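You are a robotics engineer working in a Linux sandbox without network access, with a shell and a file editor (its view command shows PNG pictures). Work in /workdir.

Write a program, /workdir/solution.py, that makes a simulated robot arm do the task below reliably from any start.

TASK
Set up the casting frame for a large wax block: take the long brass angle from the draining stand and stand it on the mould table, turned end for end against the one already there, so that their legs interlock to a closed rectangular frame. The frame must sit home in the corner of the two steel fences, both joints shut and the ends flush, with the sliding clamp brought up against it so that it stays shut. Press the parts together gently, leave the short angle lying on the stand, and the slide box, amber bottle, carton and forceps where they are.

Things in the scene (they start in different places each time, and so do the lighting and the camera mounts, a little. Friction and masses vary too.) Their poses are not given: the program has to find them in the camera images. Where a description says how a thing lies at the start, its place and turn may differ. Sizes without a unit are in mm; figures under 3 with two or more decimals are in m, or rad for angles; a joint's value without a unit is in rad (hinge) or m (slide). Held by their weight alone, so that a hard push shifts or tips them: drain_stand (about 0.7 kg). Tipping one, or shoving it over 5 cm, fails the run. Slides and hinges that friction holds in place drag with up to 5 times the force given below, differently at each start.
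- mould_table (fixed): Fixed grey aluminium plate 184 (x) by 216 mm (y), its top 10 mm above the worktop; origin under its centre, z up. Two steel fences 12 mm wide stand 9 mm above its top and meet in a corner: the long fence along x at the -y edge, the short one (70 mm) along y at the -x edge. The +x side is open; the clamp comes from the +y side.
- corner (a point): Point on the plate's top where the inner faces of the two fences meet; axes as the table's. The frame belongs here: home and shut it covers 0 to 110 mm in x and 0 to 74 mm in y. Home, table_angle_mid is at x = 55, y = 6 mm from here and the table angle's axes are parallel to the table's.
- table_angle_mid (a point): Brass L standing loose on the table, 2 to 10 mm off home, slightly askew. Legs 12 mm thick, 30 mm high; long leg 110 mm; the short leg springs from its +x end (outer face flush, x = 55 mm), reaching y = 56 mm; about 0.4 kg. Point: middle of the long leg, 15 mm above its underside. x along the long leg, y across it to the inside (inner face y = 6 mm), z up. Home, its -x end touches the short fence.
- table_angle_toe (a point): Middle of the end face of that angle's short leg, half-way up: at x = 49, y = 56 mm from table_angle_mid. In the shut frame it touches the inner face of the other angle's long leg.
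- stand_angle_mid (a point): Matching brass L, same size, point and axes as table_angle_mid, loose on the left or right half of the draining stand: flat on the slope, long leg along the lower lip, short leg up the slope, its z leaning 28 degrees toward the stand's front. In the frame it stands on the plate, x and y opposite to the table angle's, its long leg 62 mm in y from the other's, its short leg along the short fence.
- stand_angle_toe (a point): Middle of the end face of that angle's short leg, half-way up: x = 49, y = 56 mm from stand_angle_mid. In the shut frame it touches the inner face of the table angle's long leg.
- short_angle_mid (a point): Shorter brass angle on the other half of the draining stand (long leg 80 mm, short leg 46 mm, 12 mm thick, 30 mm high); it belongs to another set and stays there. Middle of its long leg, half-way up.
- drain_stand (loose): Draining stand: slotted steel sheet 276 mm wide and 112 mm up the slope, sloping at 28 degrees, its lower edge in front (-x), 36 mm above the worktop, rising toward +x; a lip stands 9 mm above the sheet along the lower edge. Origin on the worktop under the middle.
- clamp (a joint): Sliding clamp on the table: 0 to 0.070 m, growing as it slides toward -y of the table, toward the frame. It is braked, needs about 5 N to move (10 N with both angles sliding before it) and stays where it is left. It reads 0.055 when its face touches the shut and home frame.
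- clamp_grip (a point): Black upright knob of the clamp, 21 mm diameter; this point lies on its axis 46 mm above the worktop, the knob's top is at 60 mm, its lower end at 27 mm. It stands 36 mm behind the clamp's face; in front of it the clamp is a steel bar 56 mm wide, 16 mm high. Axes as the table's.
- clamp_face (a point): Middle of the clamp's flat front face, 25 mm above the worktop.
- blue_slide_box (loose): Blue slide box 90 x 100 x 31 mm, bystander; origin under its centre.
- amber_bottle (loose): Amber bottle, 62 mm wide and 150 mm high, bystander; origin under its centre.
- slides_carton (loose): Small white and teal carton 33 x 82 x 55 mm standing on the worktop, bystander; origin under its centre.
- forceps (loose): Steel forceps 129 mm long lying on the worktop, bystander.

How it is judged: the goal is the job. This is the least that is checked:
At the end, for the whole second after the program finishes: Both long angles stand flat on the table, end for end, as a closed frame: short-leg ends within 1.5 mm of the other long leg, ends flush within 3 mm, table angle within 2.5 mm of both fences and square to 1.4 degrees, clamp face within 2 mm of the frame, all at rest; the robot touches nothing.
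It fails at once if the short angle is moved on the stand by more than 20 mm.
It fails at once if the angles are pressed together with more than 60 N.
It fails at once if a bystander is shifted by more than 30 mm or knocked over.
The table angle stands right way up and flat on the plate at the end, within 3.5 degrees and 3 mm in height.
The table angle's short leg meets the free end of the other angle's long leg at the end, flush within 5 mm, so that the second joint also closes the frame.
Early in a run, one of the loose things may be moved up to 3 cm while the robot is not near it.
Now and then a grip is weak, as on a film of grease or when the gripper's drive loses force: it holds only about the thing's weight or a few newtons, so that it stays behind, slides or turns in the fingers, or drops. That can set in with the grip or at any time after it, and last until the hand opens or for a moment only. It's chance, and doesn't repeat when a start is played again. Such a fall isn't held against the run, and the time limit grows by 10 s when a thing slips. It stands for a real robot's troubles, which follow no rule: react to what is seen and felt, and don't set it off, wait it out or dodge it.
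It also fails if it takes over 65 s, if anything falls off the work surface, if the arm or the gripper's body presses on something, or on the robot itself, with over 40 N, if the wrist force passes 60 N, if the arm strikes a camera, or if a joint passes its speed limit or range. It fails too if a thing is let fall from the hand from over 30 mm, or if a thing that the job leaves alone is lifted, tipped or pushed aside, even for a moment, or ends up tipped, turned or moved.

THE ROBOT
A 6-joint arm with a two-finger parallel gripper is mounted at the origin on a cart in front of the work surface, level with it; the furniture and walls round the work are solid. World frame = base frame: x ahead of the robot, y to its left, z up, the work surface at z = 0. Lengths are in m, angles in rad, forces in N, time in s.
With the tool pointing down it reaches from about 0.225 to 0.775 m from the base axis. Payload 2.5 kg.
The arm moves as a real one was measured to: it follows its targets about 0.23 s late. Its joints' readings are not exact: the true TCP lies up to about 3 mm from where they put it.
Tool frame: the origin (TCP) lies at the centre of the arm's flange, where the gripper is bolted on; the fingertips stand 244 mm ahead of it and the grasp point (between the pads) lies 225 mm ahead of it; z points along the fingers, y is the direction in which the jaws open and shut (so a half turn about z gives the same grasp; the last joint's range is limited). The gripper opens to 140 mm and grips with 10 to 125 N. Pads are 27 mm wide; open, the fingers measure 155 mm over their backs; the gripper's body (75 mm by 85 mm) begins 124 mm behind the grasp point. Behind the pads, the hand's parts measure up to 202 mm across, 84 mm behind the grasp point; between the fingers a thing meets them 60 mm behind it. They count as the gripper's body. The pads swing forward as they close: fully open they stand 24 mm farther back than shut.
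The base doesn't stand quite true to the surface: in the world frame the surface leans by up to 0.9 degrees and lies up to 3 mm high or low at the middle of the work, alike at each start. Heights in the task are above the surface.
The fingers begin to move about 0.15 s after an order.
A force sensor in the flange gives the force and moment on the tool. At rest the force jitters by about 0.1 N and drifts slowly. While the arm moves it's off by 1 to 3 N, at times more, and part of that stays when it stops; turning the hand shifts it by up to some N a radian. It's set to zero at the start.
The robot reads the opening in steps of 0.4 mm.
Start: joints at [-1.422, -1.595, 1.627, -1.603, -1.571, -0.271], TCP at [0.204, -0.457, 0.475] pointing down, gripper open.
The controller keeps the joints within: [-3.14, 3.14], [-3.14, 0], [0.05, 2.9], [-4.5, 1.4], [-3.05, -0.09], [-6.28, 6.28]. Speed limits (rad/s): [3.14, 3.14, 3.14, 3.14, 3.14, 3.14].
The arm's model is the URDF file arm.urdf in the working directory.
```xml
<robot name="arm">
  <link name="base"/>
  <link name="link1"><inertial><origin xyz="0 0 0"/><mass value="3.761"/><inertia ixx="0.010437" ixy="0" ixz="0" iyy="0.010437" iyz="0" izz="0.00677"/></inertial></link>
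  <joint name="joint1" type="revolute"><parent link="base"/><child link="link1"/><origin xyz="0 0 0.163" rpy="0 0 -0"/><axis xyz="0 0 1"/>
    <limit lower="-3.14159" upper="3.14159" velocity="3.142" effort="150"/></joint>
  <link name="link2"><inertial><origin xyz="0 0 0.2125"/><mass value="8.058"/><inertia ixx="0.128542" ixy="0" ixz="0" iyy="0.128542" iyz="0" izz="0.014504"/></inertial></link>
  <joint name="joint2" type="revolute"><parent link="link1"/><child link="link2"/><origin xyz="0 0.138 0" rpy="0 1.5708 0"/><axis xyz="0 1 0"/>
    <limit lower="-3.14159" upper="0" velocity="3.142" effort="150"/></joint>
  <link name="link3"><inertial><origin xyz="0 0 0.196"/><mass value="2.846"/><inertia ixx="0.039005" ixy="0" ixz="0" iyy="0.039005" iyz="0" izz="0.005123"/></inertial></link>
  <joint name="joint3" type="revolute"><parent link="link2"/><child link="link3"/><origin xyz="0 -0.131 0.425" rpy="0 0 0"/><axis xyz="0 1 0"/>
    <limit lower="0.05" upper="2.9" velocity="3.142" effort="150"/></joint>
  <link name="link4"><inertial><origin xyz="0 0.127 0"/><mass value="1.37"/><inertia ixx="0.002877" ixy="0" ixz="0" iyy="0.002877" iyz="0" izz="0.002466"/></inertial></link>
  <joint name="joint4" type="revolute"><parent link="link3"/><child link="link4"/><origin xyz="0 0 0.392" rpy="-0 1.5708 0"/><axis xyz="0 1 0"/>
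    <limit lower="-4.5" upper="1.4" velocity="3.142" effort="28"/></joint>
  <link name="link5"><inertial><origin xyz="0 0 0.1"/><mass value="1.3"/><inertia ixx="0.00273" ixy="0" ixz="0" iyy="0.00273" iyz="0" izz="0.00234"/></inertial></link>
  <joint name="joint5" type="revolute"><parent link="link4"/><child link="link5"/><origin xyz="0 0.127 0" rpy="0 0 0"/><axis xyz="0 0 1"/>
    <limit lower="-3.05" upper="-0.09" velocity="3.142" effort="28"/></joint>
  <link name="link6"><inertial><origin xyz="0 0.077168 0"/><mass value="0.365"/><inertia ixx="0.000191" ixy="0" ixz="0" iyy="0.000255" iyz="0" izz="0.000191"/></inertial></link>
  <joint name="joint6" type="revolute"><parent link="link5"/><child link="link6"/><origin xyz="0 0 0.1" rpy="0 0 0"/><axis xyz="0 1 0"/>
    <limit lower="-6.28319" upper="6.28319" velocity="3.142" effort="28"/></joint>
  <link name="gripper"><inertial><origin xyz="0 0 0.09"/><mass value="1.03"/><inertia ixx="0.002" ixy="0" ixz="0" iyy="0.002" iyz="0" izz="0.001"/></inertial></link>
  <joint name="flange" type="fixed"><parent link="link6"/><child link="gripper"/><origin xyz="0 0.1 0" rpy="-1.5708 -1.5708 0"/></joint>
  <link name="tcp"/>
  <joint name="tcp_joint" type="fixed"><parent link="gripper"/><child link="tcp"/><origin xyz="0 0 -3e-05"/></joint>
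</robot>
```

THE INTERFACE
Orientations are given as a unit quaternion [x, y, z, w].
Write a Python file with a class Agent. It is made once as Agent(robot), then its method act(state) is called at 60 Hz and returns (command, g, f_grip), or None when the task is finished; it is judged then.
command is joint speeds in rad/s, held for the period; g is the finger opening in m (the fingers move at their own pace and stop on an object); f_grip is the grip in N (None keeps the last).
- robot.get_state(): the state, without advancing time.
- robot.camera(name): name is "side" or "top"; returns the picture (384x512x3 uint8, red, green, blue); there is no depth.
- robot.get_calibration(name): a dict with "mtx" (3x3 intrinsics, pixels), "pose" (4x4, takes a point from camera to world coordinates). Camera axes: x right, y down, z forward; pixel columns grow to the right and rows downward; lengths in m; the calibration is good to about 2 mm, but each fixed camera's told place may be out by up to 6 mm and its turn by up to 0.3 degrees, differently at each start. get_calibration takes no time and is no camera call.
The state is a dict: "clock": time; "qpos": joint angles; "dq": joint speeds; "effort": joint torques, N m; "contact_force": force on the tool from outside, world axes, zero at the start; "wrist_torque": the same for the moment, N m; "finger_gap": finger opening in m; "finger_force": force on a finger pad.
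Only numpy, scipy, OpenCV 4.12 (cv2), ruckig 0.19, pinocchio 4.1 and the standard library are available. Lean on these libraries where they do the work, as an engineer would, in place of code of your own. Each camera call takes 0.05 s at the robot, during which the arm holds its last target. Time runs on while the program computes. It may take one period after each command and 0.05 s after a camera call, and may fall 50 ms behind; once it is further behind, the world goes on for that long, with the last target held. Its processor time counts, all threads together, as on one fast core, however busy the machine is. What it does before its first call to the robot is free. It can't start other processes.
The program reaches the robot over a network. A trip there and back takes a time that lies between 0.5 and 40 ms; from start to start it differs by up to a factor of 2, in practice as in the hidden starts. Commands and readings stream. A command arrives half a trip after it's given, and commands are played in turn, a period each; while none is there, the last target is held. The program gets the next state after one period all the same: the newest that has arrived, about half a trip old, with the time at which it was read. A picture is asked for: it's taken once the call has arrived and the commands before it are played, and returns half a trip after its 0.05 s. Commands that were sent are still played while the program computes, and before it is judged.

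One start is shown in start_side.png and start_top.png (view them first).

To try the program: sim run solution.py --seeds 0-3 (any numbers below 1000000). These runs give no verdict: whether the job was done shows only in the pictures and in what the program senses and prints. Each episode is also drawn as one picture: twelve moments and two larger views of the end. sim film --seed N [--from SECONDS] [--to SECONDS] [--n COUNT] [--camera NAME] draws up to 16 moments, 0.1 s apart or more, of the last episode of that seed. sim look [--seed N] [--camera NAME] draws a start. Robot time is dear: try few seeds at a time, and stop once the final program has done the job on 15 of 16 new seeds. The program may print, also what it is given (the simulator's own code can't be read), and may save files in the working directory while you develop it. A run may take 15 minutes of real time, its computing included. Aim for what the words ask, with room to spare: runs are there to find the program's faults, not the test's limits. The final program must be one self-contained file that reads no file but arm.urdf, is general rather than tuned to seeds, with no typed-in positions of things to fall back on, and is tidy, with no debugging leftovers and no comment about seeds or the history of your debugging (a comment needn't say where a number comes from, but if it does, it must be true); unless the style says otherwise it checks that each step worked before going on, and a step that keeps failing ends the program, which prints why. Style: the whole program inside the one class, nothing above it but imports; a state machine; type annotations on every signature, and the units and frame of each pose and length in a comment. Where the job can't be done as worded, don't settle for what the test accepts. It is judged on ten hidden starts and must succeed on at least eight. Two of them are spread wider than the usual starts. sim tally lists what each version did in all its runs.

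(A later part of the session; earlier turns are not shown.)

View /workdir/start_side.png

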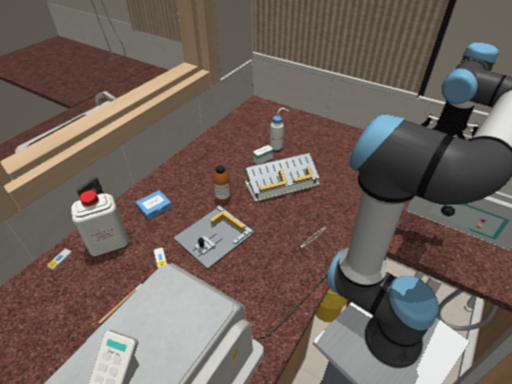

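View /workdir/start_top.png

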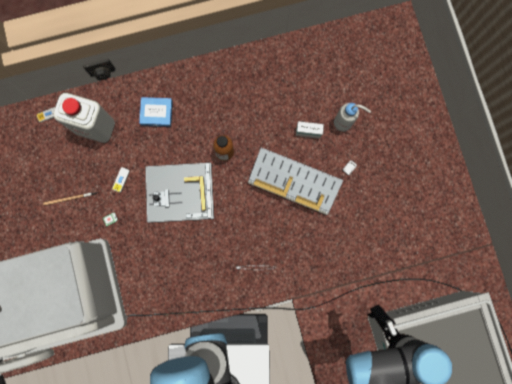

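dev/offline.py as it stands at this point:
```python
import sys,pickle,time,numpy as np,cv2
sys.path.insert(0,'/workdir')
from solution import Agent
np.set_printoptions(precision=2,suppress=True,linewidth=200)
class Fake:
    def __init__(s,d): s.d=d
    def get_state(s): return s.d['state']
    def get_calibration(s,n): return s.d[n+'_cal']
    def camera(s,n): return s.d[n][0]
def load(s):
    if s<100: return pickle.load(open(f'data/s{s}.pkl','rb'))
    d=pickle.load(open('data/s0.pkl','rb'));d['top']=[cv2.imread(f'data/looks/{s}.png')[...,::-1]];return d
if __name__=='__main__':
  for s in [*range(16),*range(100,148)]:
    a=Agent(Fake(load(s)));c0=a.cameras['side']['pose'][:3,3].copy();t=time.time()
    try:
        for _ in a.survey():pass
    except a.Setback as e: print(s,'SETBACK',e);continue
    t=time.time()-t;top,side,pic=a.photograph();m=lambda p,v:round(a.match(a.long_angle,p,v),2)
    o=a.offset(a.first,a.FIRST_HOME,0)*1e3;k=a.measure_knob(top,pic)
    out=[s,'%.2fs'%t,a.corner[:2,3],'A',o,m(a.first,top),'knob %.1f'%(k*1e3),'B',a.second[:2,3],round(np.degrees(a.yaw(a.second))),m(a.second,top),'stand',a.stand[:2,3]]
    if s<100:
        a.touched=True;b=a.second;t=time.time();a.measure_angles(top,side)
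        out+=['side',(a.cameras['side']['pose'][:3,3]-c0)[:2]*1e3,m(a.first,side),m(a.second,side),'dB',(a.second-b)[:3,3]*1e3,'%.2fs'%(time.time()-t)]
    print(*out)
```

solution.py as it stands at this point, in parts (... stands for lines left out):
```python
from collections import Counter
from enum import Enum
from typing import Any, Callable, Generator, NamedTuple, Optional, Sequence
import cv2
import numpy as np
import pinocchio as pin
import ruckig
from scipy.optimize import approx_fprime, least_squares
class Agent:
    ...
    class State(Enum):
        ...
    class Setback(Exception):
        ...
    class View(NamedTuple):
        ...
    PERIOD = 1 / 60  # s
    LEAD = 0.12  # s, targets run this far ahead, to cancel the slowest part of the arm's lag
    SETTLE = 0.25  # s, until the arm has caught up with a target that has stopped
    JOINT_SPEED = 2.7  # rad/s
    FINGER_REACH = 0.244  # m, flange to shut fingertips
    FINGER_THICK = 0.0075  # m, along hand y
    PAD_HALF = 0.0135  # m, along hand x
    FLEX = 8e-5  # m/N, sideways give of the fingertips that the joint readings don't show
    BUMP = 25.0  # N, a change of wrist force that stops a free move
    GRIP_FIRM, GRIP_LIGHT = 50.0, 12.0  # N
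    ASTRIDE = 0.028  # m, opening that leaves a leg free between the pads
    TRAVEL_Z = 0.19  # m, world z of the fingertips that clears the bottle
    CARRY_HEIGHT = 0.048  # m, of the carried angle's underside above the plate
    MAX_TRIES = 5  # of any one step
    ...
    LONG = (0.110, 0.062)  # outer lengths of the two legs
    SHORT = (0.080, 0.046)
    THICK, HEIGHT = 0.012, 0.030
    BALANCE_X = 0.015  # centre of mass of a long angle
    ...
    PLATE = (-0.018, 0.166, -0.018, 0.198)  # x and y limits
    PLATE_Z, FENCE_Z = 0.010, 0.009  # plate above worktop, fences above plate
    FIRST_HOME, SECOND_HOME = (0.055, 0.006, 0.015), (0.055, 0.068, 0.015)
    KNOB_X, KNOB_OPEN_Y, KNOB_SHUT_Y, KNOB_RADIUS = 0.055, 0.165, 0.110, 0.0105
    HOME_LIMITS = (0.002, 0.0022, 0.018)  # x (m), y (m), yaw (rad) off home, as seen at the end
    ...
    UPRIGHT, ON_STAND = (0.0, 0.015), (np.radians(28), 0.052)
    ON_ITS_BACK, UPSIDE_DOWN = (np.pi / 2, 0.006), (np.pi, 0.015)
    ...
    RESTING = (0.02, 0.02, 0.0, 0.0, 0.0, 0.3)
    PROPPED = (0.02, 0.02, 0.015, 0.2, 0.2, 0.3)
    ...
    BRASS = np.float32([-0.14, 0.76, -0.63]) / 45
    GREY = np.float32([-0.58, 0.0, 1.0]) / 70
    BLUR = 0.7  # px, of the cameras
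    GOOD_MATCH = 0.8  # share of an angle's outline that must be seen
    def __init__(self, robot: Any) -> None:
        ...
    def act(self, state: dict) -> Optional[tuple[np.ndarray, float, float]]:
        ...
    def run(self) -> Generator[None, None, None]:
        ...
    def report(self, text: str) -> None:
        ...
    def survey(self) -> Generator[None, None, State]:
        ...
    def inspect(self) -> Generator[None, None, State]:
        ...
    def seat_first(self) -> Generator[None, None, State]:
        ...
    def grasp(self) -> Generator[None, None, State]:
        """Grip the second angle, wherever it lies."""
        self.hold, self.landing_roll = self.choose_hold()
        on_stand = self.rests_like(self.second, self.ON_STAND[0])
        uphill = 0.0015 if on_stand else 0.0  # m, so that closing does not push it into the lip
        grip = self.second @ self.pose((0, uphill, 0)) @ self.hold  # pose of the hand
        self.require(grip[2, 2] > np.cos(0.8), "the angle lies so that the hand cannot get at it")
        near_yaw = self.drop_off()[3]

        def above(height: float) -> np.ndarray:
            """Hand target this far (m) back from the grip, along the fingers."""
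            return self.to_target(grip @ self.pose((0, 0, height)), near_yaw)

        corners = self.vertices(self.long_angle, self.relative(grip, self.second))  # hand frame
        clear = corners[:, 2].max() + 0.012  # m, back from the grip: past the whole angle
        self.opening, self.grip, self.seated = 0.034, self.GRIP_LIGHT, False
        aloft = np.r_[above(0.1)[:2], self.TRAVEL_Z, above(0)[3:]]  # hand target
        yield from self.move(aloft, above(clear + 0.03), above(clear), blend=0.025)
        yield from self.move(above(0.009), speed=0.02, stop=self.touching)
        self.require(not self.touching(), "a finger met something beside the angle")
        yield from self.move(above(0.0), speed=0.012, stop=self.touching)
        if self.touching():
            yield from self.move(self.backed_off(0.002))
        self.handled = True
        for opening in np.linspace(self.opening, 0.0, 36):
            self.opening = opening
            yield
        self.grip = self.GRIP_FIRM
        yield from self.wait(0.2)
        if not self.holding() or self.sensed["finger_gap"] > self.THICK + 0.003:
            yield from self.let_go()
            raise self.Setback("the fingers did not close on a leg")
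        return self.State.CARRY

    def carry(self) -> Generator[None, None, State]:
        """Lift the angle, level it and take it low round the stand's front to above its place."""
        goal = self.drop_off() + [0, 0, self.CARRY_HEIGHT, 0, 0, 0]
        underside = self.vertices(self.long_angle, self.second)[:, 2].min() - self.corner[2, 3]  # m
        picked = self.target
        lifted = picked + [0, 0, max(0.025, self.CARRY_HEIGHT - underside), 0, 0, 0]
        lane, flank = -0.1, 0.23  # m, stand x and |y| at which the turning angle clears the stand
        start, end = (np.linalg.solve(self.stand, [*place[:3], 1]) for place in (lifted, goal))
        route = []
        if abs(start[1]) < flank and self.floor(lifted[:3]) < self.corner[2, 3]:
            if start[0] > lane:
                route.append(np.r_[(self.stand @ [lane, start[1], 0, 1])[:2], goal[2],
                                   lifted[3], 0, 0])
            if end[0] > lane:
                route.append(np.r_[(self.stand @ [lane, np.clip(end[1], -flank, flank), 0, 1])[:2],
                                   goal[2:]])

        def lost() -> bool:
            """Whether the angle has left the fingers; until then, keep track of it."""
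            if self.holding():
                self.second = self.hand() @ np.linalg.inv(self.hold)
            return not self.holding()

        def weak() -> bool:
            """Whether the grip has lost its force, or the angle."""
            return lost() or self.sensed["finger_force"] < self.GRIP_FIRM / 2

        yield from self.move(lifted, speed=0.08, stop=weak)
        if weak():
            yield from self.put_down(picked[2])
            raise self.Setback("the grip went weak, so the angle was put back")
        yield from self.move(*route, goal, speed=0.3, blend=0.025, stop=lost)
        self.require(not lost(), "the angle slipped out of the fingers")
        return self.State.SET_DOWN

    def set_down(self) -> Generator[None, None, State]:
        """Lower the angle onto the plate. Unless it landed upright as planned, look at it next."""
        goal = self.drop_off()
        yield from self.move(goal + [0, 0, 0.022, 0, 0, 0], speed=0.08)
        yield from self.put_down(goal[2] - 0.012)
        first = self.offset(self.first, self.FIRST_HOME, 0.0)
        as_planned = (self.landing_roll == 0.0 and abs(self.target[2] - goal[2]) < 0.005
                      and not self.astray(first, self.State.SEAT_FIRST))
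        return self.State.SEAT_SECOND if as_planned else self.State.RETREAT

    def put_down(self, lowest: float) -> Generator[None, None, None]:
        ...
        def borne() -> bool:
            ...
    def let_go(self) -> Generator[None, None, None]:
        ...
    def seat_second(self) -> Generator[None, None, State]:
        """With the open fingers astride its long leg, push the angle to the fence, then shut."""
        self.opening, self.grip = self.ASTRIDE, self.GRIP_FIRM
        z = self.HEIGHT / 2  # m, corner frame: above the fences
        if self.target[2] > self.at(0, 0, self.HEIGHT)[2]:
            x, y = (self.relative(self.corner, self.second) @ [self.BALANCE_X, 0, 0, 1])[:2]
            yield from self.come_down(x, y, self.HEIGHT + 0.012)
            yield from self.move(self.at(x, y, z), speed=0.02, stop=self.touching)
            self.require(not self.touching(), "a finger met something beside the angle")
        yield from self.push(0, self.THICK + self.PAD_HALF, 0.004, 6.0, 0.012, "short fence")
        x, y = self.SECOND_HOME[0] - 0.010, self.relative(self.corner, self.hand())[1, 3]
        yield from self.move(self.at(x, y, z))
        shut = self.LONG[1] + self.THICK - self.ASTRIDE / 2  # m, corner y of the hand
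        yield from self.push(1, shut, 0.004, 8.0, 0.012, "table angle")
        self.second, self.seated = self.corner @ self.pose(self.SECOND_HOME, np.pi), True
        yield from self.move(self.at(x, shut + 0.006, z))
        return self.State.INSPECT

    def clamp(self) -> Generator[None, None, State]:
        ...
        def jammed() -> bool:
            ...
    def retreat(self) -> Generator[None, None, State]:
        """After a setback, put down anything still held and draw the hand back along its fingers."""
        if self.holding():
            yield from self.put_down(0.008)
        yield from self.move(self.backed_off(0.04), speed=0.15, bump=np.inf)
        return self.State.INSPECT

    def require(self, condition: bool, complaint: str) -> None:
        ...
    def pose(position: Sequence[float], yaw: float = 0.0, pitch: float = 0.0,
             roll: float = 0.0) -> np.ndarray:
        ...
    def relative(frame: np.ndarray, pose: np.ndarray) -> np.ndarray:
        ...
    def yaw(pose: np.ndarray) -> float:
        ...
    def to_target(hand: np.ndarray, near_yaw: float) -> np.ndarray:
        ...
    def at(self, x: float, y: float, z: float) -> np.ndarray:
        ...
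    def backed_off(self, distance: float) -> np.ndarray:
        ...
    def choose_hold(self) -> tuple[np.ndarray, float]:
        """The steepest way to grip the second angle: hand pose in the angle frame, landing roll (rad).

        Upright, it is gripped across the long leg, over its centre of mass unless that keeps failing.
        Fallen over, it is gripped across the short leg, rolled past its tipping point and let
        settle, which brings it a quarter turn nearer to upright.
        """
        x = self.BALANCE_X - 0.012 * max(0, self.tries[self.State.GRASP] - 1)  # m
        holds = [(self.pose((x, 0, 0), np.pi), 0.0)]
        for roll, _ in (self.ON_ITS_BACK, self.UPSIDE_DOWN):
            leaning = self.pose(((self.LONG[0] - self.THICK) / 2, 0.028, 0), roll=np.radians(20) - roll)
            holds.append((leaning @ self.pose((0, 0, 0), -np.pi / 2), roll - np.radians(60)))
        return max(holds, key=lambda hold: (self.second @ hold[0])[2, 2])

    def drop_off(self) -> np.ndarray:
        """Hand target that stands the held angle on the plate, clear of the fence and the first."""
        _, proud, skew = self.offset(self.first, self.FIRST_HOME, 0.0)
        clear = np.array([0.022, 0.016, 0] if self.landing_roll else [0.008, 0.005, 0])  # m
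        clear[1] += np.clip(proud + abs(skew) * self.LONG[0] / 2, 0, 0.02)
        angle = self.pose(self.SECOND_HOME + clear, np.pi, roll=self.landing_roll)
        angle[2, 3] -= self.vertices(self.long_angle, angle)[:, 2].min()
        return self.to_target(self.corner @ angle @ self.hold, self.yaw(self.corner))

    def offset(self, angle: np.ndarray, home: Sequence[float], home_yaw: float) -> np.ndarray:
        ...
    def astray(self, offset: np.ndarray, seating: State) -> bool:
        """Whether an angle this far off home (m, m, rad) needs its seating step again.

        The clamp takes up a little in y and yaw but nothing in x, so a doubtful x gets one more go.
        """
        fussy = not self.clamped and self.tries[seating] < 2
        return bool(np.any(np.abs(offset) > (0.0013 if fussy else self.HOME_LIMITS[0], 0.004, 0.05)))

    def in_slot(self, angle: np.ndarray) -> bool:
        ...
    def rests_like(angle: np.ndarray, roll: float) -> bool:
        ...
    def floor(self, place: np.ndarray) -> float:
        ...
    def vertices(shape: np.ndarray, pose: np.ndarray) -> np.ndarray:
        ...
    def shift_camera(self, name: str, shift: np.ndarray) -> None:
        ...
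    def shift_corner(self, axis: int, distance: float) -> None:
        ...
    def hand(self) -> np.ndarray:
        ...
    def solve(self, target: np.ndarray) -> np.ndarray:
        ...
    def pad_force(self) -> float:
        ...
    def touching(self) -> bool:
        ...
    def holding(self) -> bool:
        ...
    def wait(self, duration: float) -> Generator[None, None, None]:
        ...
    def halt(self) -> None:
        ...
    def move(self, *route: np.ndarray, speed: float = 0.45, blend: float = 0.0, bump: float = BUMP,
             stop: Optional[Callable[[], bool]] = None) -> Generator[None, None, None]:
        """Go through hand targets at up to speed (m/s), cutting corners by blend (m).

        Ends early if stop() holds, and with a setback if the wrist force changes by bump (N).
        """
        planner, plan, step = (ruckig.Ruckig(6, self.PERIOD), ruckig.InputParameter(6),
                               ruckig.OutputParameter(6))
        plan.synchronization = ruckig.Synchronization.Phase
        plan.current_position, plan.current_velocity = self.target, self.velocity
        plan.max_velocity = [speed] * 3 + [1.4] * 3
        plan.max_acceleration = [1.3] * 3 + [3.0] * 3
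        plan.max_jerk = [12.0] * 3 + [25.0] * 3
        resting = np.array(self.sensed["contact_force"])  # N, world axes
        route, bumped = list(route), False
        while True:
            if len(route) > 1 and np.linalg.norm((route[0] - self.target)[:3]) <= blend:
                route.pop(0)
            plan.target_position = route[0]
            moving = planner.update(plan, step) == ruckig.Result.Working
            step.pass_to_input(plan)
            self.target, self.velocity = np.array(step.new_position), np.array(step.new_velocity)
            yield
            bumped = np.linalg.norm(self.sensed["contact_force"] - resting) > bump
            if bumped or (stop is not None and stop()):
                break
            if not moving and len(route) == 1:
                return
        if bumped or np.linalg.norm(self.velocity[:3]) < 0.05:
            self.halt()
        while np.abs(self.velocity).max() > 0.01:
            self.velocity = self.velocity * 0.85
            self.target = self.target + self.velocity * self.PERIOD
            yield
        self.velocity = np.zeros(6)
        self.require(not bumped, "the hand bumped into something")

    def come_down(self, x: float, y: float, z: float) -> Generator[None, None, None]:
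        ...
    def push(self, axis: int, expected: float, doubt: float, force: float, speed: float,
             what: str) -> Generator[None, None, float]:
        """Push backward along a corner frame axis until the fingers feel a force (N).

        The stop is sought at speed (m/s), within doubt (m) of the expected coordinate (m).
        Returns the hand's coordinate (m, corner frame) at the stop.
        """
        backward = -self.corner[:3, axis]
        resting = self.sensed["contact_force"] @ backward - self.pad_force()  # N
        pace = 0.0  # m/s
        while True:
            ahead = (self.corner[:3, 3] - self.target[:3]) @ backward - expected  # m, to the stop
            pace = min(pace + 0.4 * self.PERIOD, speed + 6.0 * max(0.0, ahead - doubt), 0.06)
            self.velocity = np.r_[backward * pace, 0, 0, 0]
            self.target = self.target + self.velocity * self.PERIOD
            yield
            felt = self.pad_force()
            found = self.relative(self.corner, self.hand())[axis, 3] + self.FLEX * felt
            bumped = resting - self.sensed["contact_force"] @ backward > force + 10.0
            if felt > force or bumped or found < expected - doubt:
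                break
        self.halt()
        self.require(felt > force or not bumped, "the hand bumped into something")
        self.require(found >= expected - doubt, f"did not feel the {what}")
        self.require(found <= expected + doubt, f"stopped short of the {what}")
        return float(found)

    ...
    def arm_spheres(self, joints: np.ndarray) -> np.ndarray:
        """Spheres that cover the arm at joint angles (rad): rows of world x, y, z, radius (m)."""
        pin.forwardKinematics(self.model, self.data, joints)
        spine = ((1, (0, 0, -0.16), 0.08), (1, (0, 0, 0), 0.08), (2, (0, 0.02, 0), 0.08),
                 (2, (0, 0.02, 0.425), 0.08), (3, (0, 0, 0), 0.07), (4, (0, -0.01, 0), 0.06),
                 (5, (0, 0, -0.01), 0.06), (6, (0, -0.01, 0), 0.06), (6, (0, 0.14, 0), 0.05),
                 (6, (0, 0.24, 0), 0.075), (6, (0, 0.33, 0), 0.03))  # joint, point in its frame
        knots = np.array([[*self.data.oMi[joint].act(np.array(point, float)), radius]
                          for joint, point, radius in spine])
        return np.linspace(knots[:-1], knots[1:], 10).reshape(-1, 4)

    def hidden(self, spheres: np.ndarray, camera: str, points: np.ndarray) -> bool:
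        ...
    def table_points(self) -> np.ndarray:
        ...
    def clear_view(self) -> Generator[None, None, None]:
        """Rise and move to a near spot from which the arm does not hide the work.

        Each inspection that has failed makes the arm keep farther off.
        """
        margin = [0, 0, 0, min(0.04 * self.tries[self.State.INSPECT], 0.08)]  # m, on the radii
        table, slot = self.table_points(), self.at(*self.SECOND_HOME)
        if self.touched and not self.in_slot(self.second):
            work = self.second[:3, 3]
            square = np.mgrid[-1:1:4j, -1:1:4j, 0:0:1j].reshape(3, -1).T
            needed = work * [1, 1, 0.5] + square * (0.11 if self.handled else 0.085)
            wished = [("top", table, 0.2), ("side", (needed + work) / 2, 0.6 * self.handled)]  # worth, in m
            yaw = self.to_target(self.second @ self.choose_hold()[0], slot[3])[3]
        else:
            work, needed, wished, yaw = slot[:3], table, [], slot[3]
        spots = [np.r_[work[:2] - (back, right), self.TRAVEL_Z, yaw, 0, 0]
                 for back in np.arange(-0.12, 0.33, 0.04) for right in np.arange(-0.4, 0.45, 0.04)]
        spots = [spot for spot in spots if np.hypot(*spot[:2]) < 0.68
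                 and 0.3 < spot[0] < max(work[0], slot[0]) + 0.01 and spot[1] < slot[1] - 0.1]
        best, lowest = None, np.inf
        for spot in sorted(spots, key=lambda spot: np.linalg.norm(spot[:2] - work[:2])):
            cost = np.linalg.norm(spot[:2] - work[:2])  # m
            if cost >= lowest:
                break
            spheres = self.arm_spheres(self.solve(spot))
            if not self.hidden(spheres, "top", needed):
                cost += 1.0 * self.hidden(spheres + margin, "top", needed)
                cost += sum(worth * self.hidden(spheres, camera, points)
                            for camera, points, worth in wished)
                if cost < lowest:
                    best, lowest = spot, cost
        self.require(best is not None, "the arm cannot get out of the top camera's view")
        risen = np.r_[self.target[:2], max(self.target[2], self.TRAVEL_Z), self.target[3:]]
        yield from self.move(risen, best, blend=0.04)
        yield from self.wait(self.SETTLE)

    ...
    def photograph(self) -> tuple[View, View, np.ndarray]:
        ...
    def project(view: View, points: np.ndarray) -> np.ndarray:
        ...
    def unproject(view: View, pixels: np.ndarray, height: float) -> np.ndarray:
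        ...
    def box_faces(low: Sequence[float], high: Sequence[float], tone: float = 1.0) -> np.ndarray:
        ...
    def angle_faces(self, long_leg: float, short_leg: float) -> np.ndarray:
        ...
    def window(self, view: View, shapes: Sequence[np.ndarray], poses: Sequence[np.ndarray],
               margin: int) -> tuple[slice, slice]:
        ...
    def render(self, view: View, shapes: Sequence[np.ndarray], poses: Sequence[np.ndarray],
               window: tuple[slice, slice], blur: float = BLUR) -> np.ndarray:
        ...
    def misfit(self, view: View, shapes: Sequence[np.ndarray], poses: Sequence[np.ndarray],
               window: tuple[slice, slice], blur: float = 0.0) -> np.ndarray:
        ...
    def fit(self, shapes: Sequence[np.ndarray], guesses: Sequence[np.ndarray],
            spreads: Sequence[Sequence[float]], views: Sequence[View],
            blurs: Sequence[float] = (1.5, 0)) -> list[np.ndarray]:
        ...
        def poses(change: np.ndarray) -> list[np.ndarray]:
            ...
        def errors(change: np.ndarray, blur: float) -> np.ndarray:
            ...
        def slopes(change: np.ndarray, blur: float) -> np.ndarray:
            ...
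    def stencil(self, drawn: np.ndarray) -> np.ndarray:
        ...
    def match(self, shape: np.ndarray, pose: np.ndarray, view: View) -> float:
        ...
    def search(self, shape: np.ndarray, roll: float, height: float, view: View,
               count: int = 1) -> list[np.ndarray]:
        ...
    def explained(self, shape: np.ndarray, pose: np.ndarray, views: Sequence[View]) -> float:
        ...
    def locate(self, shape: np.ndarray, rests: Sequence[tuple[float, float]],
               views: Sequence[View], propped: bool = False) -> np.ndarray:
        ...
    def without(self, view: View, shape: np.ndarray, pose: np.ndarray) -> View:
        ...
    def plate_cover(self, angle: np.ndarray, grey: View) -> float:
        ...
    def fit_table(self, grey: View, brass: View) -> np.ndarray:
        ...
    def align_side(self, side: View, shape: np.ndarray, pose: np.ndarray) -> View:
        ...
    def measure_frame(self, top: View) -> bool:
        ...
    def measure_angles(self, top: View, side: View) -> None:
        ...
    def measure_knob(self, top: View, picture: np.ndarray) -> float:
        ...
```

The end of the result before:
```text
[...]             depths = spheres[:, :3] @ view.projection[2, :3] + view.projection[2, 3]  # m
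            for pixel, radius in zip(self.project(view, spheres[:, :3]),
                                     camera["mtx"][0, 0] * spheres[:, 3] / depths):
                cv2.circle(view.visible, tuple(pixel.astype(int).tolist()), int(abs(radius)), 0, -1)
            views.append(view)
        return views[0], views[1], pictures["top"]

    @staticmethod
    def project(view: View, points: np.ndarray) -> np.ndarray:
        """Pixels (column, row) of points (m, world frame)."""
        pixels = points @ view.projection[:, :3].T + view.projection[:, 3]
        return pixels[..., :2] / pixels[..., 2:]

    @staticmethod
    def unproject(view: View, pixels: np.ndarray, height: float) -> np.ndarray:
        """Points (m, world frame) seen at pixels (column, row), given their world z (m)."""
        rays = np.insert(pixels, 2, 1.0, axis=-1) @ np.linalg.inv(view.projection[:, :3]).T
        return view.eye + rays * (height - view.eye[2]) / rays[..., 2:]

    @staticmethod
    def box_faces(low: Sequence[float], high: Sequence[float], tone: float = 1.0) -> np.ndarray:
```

```bash
cd /workdir; python - <<'E'
s=open('solution.py').read()
def rep(a,b,n=1):
    global s
    assert s.count(a)==n,(a,s.count(a))
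    s=s.replace(a,b)
rep("After a setback, put down anything still held and draw the hand back along its fingers.","Put down anything still held, and draw the hand back along its fingers.")
rep('''The steepest way to grip the second angle: hand pose in the angle frame, landing roll (rad).

        Upright, it is gripped across the long leg, over its centre of mass unless that keeps failing.
        Fallen over, it is gripped across the short leg, rolled past its tipping point and let
        settle, which brings it a quarter turn nearer to upright.''','''The steepest grip on the second angle: hand pose (angle frame) and landing roll (rad).

        Upright, it is gripped across the long leg, over its centre of mass unless that keeps
        failing. Fallen over, it is gripped across the short leg, rolled past its tipping point
        and let settle, which brings it a quarter turn nearer to upright.''')
rep('''GRASP] - 1)  # m
''','''GRASP] - 1)  # m, angle frame
        on_short_leg = ((self.LONG[0] - self.THICK) / 2, 0.028, 0)  # m, angle frame
''')
rep("self.pose(((self.LONG[0] - self.THICK) / 2, 0.028, 0), roll=","self.pose(on_short_leg, roll=")
rep('''        return bool(np.any(np.abs(offset) > (0.0013 if fussy else self.HOME_LIMITS[0], 0.004, 0.05)))''','''        limits = (0.0013 if fussy else self.HOME_LIMITS[0], 0.004, 0.05)  # m, m, rad
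        return bool(np.any(np.abs(offset) > limits))''')
rep('''            wished = [("top", table, 0.2), ("side", (needed + work) / 2, 0.6 * self.handled)]  # worth, in m
            yaw = self.to_target(self.second @ self.choose_hold()[0], slot[3])[3]''','''            # Also wished for: camera, points, and the detour (m) that seeing them is worth.
            wished = [("top", table, 0.2), ("side", (needed + work) / 2, 0.6 * self.handled)]
            yaw = self.to_target(self.second @ self.choose_hold()[0], slot[3] + np.pi / 4)[3]''')
rep("            work = self.second[:3, 3]\n","            work = self.second[:3, 3]  # m, world frame, as are the points needed in view\n")
rep("        spots = [np.r_[work[:2]","        # Hand targets well clear of the robot's base and no farther out than the work itself.\n        spots = [np.r_[work[:2]")
rep("        near_yaw = self.drop_off()[3]\n","        near_yaw = self.yaw(self.corner) + np.pi / 4  # rad, between the two ways of setting down\n")
rep("        self.require(grip[2, 2] > np.cos(0.8)","        self.require(grip[2, 2] > np.cos(0.8)")
rep('''        goal = self.drop_off() + [0, 0, self.CARRY_HEIGHT, 0, 0, 0]
''','''        goal = self.drop_off() + [0, 0, self.CARRY_HEIGHT, 0, 0, 0]  # hand target
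''')
rep("        picked = self.target\n","        picked = self.target  # hand target, as are lifted and the route's points\n")
rep("        goal = self.drop_off()\n","        goal = self.drop_off()  # hand target\n")
rep('''        _, proud, skew = self.offset(self.first, self.FIRST_HOME, 0.0)
        clear = np.array([0.022, 0.016, 0] if self.landing_roll else [0.008, 0.005, 0])  # m
''','''        _, proud, skew = self.offset(self.first, self.FIRST_HOME, 0.0)  # m, rad
        # Room left (m, corner frame) is greater for an angle that has yet to settle.
        clear = np.array([0.022, 0.016, 0] if self.landing_roll else [0.008, 0.005, 0])
''')
rep("np.pi, roll=self.landing_roll)\n","np.pi, roll=self.landing_roll)  # corner frame\n")
rep('''        z = self.HEIGHT / 2  # m, corner frame: above the fences''','''        z = self.HEIGHT / 2  # m, corner frame, as are x and y: above the fences''')
rep("[1.4] * 3\n","[1.4] * 3  # m/s, rad/s\n");rep("[3.0] * 3\n","[3.0] * 3  # m/s^2, rad/s^2\n");rep("[25.0] * 3\n","[25.0] * 3  # m/s^3, rad/s^3\n")
rep('''        spine = ((1,''','''        # Joint, a point in that joint's frame (m), and the radius there (m).
        spine = ((1,''')
rep("0.03))  # joint, point in its frame","0.03))")
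rep("Push backward along a corner frame axis until","Push down a corner frame axis (0, 1, 2: -x, -y, -z) until")
open('solution.py','w').write(s)
E
awk 'length>100{print FNR": "$0}' solution.py; export OMP_NUM_THREADS=1; sed -i 's/range(150)/range(900)/' dev/kin.py; python dev/kin.py | tail -12; python dev/offline.py | awk '{print $1,$2}' | grep -c 's$'; sim run solution.py --seeds 1000-1003 | tee -a data/final.log
```

```text
[0.69 0.36] 0.37 B [ 0.53 -0.35] -0.76 view [ 0.49 -0.47] q3 2.16 err mm 53 sat 23
729 [-1.42 -2.51  0.07 -2.85 -1.92 -5.56] [ 0.59 -0.45  2.67 -1.08 -1.06  2.46 52.58 24.  ]
64
seed 1000: ran (37.62 s, 0.62 s of it while the program computed)
  peaks (forces smoothed over 0.04 s; joint_speed as a share of its limit): {'wrist_N': 23.2, 'joint_speed': 0.6}
  printed:
      0.0 s  find the table and the angles
      0.0 s  inspect the work
      2.2 s  seat the table angle
     13.4 s  inspect the work
     15.8 s  off home (x mm, y mm, mrad): first [  0.1   1.  -11.8], second away
     15.8 s  grasp the second angle
     20.0 s  carry the second angle
     22.6 s  set the second angle down
     25.5 s  seat the second angle
     28.2 s  inspect the work
     29.8 s  off home (x mm, y mm, mrad): first [0.3 0.4 1.6], second [0.  0.3 1.6]
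     29.8 s  bring up the clamp
     34.1 s  clamp stopped 0.6 mm short of the shut position
     34.4 s  inspect the work
     36.1 s  off home (x mm, y mm, mrad): first [0.2 0.4 1.7], second [0.1 0.3 1.1]
     36.1 s  done
seed 1001: ran (38.03 s, 0.62 s of it while the program computed)
  peaks (forces smoothed over 0.04 s; joint_speed as a share of its limit): {'wrist_N': 24.47, 'joint_speed': 0.59}
  printed:
      0.0 s  find the table and the angles
      0.0 s  inspect the work
      2.5 s  seat the table angle
     12.7 s  inspect the work
     15.4 s  off home (x mm, y mm, mrad): first [-0.3  1.5 -7.4], second away
     15.4 s  grasp the second angle
     19.6 s  carry the second angle
     23.2 s  set the second angle down
     26.0 s  seat the second angle
     28.7 s  inspect the work
     30.3 s  off home (x mm, y mm, mrad): first [-0.3  1.1  2.1], second [ 0.4  0.5 -4. ]
     30.3 s  bring up the clamp
     34.6 s  clamp stopped 0.6 mm short of the shut position
     34.8 s  inspect the work
     36.5 s  off home (x mm, y mm, mrad): first [-0.4  1.1  1.4], second [ 0.4  0.2 -3.9]
     36.5 s  done
seed 1002: ran (36.81 s, 0.63 s of it while the program computed)
  peaks (forces smoothed over 0.04 s; joint_speed as a share of its limit): {'wrist_N': 23.19, 'joint_speed': 0.64}
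  printed:
      0.0 s  find the table and the angles
      0.0 s  inspect the work
      2.3 s  seat the table angle
     13.0 s  inspect the work
     15.1 s  off home (x mm, y mm, mrad): first [ 0.3  1.1 -2.9], second away
     15.1 s  grasp the second angle
     19.3 s  carry the second angle
     21.8 s  set the second angle down
     24.7 s  seat the second angle
     27.3 s  inspect the work
     29.0 s  off home (x mm, y mm, mrad): first [0.4 0.6 5.7], second [ 0.   0.5 -2.6]
     29.0 s  bring up the clamp
     33.3 s  clamp stopped 0.7 mm short of the shut position
     33.6 s  inspect the work
     35.3 s  off home (x mm, y mm, mrad): first [0.4 0.6 5.5], second [ 0.   0.5 -2.6]
     35.3 s  done
seed 1003: ran (37.38 s, 0.6 s of it while the program computed)
  peaks (forces smoothed over 0.04 s; joint_speed as a share of its limit): {'wrist_N': 22.63, 'joint_speed': 0.58}
  printed:
      0.0 s  find the table and the angles
      0.0 s  inspect the work
      2.4 s  seat the table angle
     13.5 s  inspect the work
     15.8 s  off home (x mm, y mm, mrad): first [-0.4  1.1 -7.7], second away
     15.8 s  grasp the second angle
     19.9 s  carry the second angle
     22.5 s  set the second angle down
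     25.3 s  seat the second angle
     27.9 s  inspect the work
     29.5 s  off home (x mm, y mm, mrad): first [-0.4  0.6  0.7], second [ 0.1 -0.  -3.9]
     29.5 s  bring up the clamp
     33.9 s  clamp stopped 0.4 mm short of the shut position
     34.2 s  inspect the work
     35.9 s  off home (x mm, y mm, mrad): first [-0.3  0.6  1.2], second [ 0.1 -0.2 -3.4]
     35.9 s  done
seed 1000 drawn, picture: /workdir/pics/film_39_1000.png
seed 1001 drawn, picture: /workdir/pics/film_39_1001.png
seed 1002 drawn, picture: /workdir/pics/film_39_1002.png
seed 1003 drawn, picture: /workdir/pics/film_39_1003.png
4 run
```

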